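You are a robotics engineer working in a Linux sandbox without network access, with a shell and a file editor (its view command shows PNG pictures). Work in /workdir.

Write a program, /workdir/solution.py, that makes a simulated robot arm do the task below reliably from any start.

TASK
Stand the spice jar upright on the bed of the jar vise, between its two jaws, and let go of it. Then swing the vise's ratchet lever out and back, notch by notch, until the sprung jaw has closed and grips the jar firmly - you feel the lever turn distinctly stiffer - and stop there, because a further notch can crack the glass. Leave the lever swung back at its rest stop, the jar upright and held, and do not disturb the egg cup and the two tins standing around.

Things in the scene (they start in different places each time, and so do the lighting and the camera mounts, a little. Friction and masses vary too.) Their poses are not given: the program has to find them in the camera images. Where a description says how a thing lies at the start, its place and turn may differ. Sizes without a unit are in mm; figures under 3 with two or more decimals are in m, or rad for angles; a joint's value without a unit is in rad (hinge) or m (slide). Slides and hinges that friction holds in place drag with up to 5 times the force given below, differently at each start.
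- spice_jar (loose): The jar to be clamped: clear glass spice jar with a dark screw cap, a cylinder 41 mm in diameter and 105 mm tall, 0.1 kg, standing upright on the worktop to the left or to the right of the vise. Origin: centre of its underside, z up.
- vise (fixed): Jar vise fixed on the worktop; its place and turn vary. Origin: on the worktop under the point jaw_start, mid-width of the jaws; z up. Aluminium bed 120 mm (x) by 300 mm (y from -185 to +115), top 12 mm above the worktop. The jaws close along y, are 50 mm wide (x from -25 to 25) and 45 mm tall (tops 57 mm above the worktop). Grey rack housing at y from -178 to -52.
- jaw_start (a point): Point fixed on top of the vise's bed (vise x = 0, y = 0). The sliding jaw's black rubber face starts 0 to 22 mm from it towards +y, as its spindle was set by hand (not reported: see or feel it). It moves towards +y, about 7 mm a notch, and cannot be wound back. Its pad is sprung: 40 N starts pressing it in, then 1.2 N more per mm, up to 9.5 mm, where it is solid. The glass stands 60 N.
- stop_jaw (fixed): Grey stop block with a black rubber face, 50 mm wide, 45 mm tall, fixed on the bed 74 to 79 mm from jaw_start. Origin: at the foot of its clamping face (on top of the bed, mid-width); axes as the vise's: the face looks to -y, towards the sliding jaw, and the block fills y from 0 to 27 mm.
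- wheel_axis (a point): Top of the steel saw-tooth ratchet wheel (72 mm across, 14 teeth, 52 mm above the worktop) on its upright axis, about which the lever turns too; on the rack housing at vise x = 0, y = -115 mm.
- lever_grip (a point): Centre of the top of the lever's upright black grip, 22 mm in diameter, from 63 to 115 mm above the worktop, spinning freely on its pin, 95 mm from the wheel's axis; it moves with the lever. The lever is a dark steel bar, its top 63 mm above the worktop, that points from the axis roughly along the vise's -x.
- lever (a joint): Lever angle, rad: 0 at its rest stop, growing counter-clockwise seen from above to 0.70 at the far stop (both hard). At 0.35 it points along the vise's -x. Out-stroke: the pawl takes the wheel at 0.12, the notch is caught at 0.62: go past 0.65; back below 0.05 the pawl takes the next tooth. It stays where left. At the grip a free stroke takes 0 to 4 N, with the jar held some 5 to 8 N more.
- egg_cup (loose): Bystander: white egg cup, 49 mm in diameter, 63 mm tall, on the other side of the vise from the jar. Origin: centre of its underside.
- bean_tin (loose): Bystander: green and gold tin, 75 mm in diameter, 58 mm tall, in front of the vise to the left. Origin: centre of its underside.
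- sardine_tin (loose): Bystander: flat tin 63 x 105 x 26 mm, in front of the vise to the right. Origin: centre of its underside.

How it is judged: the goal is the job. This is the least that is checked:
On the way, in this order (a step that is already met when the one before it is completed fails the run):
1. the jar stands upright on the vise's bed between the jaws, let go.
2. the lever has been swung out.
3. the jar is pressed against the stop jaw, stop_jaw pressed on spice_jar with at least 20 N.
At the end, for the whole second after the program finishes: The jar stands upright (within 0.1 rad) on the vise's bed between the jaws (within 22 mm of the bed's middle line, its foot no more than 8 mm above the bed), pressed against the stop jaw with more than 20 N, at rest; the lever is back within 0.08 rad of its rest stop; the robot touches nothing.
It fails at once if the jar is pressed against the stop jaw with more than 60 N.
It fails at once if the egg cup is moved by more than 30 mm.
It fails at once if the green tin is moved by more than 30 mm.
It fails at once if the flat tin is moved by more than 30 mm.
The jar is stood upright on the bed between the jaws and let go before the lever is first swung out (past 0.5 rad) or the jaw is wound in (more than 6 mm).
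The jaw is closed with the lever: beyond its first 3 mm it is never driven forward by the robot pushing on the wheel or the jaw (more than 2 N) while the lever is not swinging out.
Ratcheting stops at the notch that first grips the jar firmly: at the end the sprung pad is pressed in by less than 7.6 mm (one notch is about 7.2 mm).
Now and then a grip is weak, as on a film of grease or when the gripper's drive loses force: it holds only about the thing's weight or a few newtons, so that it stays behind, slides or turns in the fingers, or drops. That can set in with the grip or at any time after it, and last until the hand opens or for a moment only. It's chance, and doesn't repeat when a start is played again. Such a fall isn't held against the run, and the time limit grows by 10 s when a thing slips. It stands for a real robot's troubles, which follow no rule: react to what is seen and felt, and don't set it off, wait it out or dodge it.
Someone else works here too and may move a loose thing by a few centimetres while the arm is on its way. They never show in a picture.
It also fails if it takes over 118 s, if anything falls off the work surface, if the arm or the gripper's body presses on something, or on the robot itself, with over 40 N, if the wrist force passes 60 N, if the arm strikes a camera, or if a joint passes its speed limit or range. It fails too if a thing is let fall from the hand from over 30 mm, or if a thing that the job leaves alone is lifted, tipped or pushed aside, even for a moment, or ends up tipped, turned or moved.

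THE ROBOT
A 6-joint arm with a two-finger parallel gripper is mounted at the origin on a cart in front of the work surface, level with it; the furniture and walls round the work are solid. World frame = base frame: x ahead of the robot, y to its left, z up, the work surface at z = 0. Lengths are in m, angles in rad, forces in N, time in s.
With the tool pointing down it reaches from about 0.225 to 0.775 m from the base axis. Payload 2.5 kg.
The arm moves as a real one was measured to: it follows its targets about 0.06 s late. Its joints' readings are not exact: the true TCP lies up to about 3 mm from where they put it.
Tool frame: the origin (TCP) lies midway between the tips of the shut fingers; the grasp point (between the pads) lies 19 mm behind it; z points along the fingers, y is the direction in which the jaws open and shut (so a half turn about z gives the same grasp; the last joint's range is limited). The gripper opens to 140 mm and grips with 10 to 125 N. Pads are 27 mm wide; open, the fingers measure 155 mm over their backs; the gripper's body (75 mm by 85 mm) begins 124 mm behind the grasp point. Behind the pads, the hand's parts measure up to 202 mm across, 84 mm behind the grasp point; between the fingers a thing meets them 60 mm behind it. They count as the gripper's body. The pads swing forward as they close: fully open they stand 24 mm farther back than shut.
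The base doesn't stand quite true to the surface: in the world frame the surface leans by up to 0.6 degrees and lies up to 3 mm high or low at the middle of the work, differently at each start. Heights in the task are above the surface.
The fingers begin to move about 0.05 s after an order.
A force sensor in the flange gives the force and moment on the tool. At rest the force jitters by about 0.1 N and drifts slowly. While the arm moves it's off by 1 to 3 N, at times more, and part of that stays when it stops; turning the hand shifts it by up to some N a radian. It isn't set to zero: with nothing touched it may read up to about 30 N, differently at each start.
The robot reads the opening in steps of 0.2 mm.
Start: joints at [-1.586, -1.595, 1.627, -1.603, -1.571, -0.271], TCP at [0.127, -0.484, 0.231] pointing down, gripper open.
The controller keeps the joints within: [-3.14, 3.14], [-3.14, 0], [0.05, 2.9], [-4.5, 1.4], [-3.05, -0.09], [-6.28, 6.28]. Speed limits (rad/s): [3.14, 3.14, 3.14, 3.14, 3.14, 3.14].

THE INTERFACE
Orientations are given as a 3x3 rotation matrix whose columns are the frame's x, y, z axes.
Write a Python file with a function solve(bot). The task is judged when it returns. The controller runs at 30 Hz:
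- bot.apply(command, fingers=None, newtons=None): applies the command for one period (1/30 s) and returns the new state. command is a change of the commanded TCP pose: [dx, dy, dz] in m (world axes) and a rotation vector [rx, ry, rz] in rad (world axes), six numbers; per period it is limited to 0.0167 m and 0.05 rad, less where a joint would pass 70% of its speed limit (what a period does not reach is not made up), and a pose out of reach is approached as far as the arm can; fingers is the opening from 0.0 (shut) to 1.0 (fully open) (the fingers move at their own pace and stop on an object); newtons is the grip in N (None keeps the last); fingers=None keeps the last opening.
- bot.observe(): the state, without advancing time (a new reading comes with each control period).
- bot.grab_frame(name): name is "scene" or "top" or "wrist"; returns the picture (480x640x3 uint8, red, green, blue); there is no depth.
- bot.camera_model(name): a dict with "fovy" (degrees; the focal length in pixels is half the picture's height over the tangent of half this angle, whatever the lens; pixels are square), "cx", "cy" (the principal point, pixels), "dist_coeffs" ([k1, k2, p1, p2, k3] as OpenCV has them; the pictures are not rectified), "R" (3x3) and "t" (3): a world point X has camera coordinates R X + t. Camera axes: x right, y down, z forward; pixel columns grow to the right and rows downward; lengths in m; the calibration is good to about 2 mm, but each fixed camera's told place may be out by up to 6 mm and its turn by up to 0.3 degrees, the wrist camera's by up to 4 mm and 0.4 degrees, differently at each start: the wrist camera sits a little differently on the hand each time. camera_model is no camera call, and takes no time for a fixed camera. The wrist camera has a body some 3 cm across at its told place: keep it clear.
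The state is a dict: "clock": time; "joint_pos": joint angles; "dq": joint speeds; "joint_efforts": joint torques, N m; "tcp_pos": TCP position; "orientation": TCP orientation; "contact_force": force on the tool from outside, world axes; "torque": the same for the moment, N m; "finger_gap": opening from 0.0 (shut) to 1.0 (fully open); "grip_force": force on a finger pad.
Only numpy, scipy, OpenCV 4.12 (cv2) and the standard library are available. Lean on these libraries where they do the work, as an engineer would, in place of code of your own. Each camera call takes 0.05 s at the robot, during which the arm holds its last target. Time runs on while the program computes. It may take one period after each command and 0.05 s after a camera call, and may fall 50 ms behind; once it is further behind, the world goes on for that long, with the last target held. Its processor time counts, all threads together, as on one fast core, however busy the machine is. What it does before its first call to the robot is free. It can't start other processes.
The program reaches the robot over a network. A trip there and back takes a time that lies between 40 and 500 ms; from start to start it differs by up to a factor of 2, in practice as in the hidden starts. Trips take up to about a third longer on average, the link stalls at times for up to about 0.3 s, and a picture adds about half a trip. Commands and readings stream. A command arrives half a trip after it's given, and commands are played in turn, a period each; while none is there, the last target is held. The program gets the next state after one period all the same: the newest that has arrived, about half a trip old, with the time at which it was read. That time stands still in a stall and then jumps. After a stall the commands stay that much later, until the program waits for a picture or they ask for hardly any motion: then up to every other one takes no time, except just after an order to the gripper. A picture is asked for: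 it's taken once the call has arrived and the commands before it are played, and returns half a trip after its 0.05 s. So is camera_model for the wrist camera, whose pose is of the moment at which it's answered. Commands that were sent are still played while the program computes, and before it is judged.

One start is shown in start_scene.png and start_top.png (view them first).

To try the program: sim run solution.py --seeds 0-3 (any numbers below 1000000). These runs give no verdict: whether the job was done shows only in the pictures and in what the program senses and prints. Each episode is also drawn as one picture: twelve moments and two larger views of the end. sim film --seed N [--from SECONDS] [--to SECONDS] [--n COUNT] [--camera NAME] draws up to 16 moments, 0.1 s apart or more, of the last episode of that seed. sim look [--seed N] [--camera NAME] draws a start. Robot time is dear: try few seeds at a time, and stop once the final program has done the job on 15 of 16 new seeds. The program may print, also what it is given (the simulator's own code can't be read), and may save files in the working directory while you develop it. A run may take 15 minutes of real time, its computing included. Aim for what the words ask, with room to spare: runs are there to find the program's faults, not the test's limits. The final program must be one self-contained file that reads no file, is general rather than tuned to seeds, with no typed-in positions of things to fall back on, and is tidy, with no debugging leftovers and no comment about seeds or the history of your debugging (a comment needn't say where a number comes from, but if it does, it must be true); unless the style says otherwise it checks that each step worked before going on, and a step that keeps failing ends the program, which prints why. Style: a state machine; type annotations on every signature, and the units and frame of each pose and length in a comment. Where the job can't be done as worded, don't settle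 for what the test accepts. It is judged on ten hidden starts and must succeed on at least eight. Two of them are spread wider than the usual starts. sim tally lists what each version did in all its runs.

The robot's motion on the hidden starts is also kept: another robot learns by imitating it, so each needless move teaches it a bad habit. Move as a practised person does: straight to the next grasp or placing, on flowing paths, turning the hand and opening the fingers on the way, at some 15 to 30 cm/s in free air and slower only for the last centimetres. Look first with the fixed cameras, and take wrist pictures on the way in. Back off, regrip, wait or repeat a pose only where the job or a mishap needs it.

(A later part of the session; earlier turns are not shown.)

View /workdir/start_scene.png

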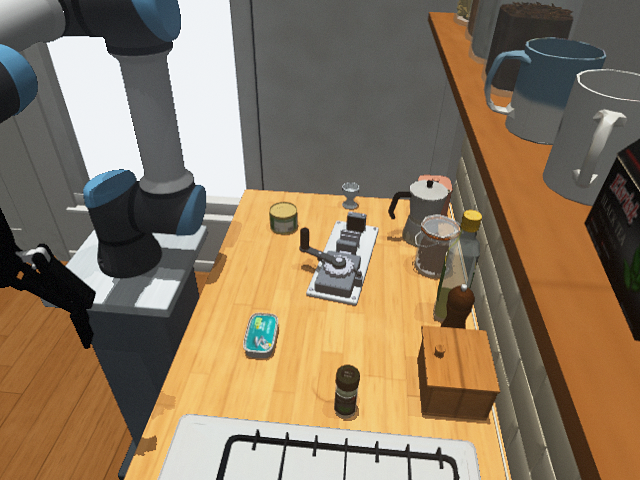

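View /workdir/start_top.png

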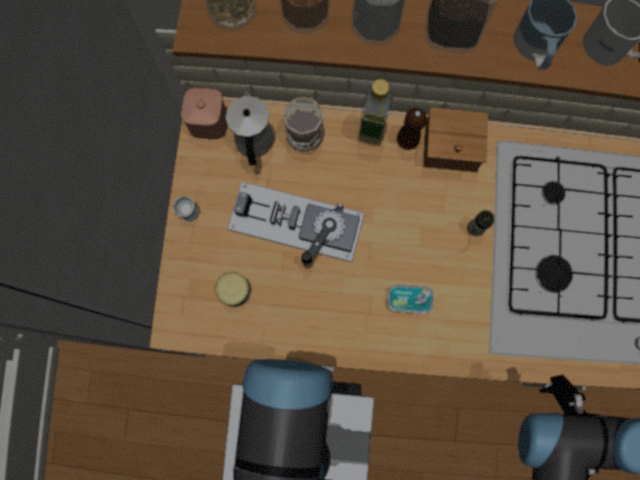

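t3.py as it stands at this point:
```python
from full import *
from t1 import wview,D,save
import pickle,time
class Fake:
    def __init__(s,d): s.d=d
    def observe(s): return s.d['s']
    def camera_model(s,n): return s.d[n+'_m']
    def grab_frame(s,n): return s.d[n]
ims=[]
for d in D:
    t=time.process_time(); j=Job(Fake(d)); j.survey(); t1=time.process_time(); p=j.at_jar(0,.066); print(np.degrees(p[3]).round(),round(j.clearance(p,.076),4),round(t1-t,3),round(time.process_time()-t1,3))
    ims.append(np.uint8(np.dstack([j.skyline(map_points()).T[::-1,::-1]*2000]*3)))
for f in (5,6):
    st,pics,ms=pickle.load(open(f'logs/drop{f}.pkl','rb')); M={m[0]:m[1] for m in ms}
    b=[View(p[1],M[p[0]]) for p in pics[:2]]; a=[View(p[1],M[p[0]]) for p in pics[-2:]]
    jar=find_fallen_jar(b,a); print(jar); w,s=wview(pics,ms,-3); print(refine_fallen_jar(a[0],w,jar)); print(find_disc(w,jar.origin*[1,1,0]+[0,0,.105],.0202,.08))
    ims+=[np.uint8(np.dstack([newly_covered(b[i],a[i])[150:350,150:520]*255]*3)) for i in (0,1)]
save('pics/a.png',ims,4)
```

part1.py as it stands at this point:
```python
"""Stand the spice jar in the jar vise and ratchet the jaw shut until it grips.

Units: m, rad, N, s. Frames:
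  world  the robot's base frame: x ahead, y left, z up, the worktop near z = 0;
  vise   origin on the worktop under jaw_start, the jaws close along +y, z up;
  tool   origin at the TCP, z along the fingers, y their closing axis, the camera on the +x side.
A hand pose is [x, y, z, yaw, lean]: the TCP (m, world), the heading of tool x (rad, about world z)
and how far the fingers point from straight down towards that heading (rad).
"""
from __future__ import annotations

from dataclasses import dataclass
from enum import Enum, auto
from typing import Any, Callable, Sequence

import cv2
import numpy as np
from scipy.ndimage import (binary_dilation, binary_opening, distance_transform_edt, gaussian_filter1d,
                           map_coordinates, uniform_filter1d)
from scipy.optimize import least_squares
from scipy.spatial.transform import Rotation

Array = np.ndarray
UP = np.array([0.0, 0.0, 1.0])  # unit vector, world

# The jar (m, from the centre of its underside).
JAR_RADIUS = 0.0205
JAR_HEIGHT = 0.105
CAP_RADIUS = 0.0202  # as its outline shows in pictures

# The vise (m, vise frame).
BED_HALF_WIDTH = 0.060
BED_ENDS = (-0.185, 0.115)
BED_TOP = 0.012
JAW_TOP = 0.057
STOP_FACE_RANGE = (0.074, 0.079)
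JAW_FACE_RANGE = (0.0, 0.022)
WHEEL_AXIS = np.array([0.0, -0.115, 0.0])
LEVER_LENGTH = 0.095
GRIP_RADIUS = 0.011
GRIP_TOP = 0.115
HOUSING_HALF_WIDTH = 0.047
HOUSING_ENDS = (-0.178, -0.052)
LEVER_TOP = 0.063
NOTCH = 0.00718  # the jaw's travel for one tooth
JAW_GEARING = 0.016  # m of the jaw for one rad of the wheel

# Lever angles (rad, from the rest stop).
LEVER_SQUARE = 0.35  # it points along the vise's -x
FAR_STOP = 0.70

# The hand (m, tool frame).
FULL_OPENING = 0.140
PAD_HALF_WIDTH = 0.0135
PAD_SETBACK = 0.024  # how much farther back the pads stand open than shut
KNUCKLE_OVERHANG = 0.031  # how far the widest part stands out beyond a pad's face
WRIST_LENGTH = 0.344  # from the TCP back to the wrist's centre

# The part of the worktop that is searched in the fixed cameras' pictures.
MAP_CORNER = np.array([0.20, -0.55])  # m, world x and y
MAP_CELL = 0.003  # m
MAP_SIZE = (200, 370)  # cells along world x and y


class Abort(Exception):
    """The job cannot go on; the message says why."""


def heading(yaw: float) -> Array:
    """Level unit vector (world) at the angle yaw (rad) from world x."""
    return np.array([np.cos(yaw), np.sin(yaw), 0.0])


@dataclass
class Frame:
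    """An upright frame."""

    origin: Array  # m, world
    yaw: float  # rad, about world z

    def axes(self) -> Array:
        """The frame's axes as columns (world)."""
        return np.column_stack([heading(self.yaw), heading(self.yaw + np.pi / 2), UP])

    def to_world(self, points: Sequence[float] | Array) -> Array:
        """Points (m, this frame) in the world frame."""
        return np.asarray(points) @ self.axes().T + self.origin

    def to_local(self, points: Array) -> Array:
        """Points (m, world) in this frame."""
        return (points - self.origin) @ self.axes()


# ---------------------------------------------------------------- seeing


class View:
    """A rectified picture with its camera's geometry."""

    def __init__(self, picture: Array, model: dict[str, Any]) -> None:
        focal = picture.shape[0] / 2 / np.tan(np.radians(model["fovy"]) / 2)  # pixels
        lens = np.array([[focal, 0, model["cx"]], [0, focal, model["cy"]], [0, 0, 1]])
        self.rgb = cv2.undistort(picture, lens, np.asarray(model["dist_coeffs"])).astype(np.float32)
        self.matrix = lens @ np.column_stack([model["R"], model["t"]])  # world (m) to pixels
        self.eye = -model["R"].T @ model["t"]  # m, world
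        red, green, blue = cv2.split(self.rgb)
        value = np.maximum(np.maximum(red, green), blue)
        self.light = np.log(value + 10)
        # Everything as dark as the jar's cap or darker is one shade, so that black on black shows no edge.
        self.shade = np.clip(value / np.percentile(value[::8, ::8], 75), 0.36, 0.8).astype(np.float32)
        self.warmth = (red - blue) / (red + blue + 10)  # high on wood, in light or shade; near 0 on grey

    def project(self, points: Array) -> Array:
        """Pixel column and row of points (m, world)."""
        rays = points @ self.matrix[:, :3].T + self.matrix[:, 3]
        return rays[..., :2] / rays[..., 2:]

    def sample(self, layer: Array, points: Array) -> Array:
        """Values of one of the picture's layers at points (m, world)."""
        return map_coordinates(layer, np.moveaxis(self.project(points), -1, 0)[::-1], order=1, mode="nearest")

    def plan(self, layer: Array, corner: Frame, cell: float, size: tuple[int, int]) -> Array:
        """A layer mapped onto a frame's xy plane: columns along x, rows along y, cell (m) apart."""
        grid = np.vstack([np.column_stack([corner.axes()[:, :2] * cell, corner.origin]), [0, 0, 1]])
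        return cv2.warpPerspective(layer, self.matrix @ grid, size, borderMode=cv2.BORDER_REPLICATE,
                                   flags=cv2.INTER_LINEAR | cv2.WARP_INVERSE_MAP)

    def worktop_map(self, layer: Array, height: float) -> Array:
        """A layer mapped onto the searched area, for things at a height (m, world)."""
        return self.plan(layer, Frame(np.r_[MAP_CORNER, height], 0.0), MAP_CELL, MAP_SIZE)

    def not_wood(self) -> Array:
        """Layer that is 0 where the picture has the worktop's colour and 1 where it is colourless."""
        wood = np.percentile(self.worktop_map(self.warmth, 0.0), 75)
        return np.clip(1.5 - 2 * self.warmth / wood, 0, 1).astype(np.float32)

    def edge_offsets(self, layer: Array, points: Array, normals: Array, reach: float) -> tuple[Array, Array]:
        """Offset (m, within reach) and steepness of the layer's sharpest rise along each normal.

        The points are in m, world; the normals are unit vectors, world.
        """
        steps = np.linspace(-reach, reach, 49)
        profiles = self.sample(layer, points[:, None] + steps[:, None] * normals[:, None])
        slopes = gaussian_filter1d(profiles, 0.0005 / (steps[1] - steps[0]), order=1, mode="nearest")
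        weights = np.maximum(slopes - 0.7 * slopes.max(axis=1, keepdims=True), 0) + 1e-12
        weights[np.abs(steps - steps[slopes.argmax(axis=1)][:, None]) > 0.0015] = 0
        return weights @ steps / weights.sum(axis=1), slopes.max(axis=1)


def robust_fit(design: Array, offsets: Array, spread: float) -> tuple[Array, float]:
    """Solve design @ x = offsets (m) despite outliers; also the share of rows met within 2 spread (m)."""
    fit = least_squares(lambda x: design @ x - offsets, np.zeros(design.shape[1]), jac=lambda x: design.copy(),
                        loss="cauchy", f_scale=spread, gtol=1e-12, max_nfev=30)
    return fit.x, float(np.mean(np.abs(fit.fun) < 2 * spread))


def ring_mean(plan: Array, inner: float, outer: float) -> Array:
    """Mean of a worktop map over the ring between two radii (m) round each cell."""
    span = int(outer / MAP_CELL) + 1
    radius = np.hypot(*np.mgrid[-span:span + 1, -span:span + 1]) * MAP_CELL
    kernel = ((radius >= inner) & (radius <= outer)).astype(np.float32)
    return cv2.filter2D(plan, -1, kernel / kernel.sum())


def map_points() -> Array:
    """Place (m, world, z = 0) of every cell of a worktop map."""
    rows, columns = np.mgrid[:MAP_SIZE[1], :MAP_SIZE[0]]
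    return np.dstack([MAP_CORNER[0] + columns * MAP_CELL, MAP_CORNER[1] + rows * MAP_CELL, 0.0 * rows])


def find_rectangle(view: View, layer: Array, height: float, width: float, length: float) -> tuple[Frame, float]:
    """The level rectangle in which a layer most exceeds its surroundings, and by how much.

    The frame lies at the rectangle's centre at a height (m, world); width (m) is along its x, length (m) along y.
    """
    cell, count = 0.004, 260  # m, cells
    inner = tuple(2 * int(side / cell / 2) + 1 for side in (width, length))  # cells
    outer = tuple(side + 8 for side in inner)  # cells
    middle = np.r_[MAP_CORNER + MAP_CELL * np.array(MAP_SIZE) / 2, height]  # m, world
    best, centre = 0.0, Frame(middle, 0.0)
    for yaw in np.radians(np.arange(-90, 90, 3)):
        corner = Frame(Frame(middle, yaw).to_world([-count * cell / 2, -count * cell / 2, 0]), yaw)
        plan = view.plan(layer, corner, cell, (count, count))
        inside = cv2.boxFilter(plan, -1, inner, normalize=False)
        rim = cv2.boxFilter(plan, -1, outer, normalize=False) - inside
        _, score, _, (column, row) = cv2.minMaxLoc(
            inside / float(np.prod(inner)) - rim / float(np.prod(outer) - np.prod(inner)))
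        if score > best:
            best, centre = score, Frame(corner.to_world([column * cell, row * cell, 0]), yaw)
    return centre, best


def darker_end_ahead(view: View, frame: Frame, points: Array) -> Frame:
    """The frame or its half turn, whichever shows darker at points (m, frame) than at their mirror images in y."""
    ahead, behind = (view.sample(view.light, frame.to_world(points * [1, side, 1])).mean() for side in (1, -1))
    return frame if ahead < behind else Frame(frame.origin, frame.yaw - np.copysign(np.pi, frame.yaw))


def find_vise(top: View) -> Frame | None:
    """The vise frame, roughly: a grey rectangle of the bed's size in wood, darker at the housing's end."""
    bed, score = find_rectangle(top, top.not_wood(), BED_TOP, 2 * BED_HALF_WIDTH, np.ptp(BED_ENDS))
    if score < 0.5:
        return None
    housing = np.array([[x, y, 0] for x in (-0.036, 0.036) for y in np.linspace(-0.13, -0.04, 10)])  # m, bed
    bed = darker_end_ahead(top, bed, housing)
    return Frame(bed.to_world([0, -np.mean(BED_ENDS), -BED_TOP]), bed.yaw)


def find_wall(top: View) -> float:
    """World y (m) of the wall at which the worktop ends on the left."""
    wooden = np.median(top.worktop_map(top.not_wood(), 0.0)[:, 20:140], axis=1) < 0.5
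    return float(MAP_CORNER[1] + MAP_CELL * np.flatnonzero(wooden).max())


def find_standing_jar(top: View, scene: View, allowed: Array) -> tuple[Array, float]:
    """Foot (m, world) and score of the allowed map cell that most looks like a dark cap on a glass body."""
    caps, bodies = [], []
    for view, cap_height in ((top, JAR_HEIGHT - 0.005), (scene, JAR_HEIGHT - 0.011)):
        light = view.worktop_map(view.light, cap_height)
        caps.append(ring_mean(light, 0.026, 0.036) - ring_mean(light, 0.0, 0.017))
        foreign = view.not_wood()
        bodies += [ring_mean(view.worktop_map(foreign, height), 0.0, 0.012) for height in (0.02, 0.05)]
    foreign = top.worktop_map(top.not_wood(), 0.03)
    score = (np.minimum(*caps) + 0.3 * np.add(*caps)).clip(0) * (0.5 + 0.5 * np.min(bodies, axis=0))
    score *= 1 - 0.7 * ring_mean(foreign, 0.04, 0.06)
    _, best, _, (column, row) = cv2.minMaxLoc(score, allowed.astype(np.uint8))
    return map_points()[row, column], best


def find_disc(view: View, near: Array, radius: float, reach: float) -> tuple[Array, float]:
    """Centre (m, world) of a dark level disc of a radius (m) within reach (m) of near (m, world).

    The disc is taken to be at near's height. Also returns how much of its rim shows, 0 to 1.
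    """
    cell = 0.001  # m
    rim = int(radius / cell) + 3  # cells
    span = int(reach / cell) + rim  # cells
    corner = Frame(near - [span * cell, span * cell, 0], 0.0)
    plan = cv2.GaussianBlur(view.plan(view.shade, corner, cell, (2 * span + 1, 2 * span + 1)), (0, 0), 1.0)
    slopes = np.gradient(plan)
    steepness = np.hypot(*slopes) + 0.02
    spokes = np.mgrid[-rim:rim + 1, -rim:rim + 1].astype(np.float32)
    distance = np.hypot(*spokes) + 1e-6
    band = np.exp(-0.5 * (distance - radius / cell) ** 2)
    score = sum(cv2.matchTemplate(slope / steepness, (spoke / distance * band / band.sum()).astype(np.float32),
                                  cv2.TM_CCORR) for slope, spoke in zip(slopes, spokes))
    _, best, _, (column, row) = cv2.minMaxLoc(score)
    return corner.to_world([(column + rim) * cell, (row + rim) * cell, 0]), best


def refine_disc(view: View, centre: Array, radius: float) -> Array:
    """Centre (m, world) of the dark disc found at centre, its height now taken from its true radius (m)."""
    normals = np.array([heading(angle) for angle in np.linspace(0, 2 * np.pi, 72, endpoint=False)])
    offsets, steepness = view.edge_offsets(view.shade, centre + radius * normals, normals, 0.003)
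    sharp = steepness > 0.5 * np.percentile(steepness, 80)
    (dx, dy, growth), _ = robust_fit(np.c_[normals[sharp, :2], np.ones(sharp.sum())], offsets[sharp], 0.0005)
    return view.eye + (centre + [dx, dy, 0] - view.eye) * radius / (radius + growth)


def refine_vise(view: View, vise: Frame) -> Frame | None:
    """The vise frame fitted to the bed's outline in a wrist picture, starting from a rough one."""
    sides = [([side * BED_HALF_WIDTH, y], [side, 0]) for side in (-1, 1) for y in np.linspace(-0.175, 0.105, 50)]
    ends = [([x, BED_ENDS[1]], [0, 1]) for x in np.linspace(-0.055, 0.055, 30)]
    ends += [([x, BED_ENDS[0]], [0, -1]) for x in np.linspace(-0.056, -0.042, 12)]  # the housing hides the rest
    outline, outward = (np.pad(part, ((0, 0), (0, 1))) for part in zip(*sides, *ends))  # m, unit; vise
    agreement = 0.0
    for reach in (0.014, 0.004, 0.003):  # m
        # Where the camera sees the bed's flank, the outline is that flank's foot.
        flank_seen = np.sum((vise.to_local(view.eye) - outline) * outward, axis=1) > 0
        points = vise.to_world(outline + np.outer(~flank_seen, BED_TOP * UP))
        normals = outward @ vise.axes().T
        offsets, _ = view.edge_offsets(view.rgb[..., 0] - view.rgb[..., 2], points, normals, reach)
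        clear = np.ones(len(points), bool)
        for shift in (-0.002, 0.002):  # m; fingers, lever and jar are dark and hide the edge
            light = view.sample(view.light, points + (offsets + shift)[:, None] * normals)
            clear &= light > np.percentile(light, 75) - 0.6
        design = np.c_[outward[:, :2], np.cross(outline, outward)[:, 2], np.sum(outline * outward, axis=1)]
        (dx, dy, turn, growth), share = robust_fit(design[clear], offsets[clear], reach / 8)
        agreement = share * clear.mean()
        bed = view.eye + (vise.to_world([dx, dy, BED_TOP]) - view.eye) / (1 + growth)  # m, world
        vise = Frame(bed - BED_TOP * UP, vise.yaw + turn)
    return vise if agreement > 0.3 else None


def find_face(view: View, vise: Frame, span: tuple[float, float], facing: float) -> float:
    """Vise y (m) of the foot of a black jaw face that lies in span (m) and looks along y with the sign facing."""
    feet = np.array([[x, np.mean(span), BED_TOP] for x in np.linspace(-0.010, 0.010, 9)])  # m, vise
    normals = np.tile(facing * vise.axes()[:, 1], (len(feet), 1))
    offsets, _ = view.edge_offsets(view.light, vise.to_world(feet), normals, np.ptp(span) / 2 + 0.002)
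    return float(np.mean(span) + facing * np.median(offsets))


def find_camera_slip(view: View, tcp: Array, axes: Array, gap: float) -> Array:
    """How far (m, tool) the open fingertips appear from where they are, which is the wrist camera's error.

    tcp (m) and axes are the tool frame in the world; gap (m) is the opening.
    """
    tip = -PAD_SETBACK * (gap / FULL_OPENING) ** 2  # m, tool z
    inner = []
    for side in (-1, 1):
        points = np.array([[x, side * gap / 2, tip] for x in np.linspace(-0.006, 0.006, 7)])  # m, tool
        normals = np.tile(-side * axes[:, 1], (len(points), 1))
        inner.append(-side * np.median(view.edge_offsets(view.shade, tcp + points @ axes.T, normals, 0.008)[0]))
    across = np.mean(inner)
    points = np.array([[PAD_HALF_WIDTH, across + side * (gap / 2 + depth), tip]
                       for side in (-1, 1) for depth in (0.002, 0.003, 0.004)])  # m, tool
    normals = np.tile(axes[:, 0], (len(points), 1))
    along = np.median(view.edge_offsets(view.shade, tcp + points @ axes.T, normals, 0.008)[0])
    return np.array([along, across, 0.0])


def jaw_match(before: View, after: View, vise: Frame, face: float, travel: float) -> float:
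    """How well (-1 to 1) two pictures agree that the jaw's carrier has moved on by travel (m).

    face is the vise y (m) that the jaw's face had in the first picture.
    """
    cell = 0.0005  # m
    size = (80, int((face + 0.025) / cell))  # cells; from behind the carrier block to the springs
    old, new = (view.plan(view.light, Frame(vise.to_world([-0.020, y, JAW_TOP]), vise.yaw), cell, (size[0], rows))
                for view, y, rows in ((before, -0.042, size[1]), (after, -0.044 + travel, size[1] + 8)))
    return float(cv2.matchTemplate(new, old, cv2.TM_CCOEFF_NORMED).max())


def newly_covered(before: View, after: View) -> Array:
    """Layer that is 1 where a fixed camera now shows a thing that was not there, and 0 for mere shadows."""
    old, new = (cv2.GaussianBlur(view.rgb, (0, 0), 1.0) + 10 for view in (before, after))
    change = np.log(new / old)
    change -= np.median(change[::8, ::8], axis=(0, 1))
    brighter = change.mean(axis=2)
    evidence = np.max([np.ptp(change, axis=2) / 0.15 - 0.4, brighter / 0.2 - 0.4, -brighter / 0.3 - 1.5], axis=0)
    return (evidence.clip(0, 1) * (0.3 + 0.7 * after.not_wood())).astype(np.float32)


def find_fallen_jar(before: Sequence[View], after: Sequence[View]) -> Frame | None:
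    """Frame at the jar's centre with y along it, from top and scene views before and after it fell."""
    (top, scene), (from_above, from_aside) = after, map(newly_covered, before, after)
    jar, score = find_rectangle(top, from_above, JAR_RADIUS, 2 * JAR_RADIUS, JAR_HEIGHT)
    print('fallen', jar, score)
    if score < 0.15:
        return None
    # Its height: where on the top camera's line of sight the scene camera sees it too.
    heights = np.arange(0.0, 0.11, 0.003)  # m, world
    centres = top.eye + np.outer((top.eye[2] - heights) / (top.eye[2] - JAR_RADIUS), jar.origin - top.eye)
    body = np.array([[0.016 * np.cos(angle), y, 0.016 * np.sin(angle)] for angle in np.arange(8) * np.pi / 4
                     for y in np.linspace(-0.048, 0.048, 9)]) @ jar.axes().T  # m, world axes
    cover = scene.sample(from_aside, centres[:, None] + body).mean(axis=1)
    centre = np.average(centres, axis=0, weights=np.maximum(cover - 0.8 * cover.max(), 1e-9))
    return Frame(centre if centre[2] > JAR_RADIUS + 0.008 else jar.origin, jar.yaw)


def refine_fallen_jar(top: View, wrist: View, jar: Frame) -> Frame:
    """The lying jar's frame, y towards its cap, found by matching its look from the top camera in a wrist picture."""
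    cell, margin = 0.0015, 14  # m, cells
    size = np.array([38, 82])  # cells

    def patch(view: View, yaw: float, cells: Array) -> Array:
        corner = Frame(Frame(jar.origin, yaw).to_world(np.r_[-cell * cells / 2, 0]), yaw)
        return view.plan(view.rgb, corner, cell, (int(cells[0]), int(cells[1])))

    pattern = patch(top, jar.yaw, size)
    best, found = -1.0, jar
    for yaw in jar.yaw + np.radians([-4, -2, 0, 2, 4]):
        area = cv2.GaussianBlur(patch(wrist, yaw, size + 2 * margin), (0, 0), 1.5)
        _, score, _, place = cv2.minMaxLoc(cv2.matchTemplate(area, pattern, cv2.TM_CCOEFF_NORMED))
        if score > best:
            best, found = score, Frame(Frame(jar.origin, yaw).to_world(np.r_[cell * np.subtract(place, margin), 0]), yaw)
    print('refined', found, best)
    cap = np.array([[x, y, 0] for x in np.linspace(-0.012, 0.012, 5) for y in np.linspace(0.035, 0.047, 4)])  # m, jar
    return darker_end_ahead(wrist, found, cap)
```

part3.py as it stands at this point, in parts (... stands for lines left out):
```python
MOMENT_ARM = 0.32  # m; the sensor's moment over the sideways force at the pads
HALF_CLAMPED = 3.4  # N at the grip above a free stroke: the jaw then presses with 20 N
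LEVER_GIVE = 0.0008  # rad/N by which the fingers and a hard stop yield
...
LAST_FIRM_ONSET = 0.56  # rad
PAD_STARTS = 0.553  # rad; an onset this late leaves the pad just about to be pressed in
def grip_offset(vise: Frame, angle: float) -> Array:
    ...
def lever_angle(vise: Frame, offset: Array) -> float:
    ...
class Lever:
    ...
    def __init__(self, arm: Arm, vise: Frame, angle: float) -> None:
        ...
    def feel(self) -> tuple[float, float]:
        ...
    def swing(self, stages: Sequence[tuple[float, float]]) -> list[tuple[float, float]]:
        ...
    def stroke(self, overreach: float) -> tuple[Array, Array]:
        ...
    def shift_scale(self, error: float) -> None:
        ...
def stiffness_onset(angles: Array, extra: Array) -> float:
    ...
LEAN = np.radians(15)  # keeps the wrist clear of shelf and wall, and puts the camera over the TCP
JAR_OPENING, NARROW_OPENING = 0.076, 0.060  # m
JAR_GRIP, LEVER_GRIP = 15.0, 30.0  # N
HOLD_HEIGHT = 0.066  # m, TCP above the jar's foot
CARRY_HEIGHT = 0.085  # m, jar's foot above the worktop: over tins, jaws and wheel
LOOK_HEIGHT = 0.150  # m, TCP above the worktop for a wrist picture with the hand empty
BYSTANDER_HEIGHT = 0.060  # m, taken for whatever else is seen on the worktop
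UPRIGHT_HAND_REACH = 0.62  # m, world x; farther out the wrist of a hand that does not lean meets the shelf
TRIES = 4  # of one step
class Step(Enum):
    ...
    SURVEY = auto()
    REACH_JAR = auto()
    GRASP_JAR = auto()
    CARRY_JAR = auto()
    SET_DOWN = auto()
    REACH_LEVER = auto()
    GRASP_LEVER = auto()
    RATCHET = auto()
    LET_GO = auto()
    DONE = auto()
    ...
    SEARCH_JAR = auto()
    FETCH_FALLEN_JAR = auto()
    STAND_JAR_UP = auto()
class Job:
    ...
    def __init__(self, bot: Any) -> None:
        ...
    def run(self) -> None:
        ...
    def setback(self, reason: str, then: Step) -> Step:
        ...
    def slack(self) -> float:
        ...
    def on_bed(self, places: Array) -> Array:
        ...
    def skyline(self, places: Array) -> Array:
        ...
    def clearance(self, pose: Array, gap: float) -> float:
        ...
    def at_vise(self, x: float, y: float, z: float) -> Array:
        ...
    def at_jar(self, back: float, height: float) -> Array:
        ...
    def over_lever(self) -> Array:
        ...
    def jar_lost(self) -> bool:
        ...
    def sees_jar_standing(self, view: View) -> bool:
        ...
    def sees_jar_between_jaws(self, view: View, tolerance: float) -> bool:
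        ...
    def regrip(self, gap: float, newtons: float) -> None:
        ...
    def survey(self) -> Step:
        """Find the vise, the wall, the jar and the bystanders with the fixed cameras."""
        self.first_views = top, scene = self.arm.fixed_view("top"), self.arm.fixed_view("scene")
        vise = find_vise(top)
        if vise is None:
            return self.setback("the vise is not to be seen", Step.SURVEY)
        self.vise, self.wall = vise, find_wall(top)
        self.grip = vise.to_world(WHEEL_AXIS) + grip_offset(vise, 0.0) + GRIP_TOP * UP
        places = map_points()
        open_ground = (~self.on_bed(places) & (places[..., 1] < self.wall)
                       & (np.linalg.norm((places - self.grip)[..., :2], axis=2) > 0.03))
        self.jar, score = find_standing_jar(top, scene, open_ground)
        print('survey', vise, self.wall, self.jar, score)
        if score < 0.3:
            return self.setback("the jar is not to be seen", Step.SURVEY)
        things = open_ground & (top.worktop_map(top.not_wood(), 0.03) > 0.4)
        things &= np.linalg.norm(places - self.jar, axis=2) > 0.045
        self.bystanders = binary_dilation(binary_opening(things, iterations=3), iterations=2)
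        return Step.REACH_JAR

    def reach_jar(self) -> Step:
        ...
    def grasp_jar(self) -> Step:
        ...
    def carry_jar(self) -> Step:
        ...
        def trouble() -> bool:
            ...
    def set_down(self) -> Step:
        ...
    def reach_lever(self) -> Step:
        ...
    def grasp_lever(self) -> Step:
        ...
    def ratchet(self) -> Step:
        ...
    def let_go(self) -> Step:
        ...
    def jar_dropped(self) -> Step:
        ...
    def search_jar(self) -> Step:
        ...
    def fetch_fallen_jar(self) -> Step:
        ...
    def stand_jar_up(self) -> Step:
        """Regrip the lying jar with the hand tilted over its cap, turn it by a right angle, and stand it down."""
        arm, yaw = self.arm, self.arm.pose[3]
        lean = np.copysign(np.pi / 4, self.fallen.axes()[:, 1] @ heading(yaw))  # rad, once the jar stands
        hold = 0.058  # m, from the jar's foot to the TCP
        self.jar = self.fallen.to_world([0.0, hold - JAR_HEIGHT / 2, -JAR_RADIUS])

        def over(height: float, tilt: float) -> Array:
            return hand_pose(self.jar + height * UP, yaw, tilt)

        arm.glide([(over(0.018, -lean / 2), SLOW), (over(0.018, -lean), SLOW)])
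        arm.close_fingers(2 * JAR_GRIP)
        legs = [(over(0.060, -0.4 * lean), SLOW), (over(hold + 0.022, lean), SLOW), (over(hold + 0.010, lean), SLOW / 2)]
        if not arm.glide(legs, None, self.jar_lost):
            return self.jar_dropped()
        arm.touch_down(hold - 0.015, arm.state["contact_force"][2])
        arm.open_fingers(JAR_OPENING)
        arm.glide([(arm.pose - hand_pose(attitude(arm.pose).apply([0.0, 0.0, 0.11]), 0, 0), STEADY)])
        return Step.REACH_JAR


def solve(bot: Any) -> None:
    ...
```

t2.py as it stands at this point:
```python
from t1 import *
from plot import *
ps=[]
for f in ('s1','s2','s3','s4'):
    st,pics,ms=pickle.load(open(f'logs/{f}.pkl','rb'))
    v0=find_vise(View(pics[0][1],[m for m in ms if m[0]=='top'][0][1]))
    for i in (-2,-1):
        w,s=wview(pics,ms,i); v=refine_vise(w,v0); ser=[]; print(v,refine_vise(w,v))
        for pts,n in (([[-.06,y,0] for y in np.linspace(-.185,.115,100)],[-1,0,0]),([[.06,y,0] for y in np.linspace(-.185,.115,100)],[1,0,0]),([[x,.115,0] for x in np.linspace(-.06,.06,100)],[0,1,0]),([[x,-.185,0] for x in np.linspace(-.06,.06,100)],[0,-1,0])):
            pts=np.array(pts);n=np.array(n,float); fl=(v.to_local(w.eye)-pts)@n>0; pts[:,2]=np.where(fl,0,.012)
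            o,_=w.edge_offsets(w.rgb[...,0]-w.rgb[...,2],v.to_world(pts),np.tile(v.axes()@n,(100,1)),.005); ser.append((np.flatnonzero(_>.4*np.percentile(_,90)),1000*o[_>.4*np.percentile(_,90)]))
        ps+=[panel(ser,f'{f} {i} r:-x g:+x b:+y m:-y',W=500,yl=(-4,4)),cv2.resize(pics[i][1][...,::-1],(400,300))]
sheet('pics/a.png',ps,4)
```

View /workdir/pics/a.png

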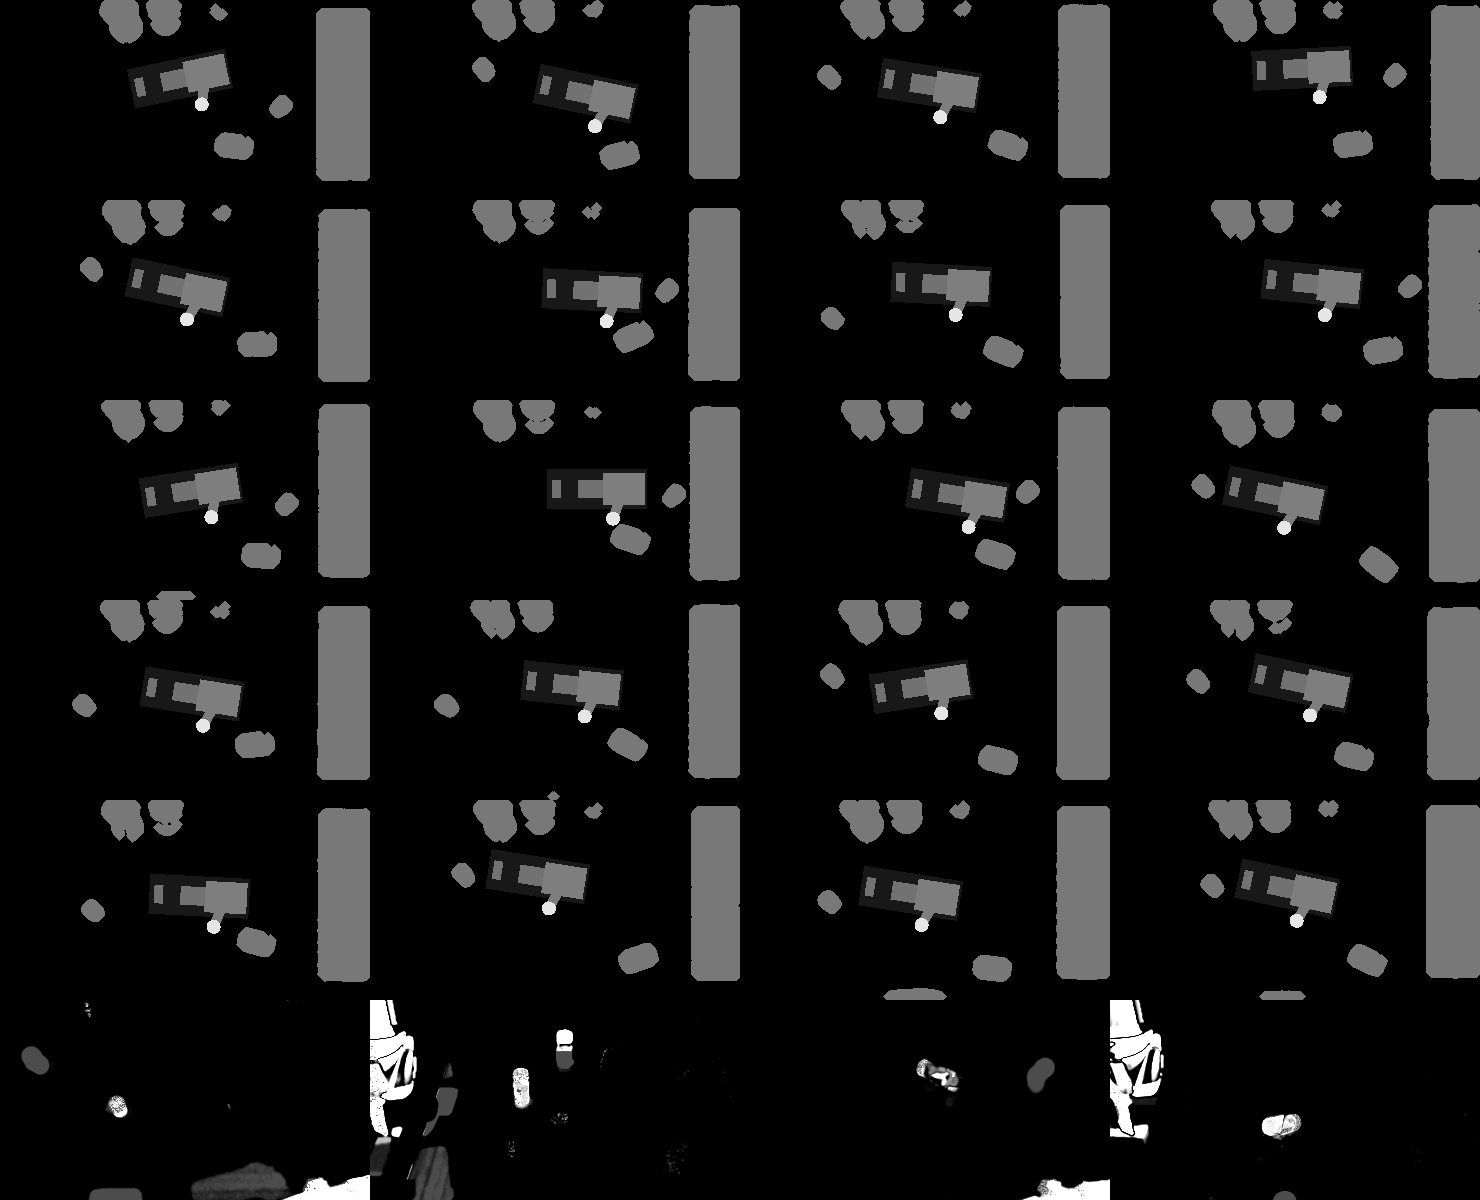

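```bash
cd /workdir; python3 - <<'E'
s=open('part1.py').read()
s=s.replace('''    evidence = np.max([np.ptp(change, axis=2) / 0.15 - 0.4, brighter / 0.2 - 0.4, -brighter / 0.3 - 1.5], axis=0)
    return (evidence.clip(0, 1) * (0.3 + 0.7 * after.not_wood())).astype(np.float32)
''','''    evidence = np.max([np.ptp(change, axis=2) / 0.08 - 0.5, brighter / 0.15 - 0.4, -brighter / 0.6 - 0.1], axis=0)
    corners = after.project(map_points()[[0, 0, -1, -1], [0, -1, -1, 0]])  # pixels
    searched = cv2.fillConvexPoly(np.zeros_like(brighter), corners.astype(np.int32), 1.0)
    return (evidence.clip(0, 1) * after.not_wood() * searched).astype(np.float32)
''')
s=s.replace('''def find_disc(''','''def find_bystanders(top: View, allowed: Array) -> Array:
    """Worktop map that is true where, among the allowed cells, something other than wood shows."""
    red, green, _ = cv2.split(top.worktop_map(cv2.GaussianBlur(top.rgb, (0, 0), 1.5), 0.03))
    redness = (red - green) / (red + green + 10)
    golden = redness < median_filter(redness[::5, ::5], 15).repeat(5, axis=0).repeat(5, axis=1) - 0.025
    things = allowed & (golden | (top.worktop_map(top.not_wood(), 0.03) > 0.4))
    return binary_dilation(binary_opening(things, iterations=3), iterations=2)


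def find_disc(''').replace("map_coordinates, uniform_filter1d)","map_coordinates, median_filter, uniform_filter1d)")
open('part1.py','w').write(s)
s=open('part3.py').read()
a=s.index("        things = open_ground"); b=s.index("        return Step.REACH_JAR",a)
s=s[:a]+"        self.bystanders = find_bystanders(top, open_ground & (np.linalg.norm(places - self.jar, axis=2) > 0.045))\n"+s[b:]
open('part3.py','w').write(s)
E
cat part1.py part2.py part3.py > full.py; cat >> t3.py <<'E'
r=refine_fallen_jar(a[0],w,jar); im=w.rgb.astype(np.uint8).copy()
for fr,c in((jar,(255,0,0)),(r,(0,0,255))): cv2.polylines(im,[w.project(fr.to_world([[0,.07,0],[-.02,.052,0],[-.02,-.052,0],[.02,-.052,0],[.02,.052,0]])).astype(np.int32)],True,c)
save('pics/a.png',ims+[im[60:260,100:470]],4)
E
python3 t3.py | tail -9
```

View /workdir/pics/a.png

```text
refined Frame(origin=array([ 0.2154, -0.3016,  0.0205]), yaw=np.float64(0.12217304763960307)) 0.45150312781333923
Frame(origin=array([ 0.2154, -0.3016,  0.0205]), yaw=np.float64(-3.01941960595019))
(array([ 0.2885, -0.2231,  0.105 ]), 0.14860907196998596)
fallen Frame(origin=array([ 0.5072, -0.0878,  0.0205]), yaw=np.float64(-0.3665191429188092)) 0.6495882272720337
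Frame(origin=array([ 0.495 , -0.0856,  0.0838]), yaw=np.float64(-0.3665191429188092))
refined Frame(origin=array([ 0.4908, -0.084 ,  0.0838]), yaw=np.float64(-0.3665191429188092)) 0.9223074316978455
Frame(origin=array([ 0.4908, -0.084 ,  0.0838]), yaw=np.float64(-0.3665191429188092))
(array([ 0.497 , -0.0586,  0.105 ]), 0.5379555821418762)
refined Frame(origin=array([ 0.4908, -0.084 ,  0.0838]), yaw=np.float64(-0.3665191429188092)) 0.9223074316978455
```

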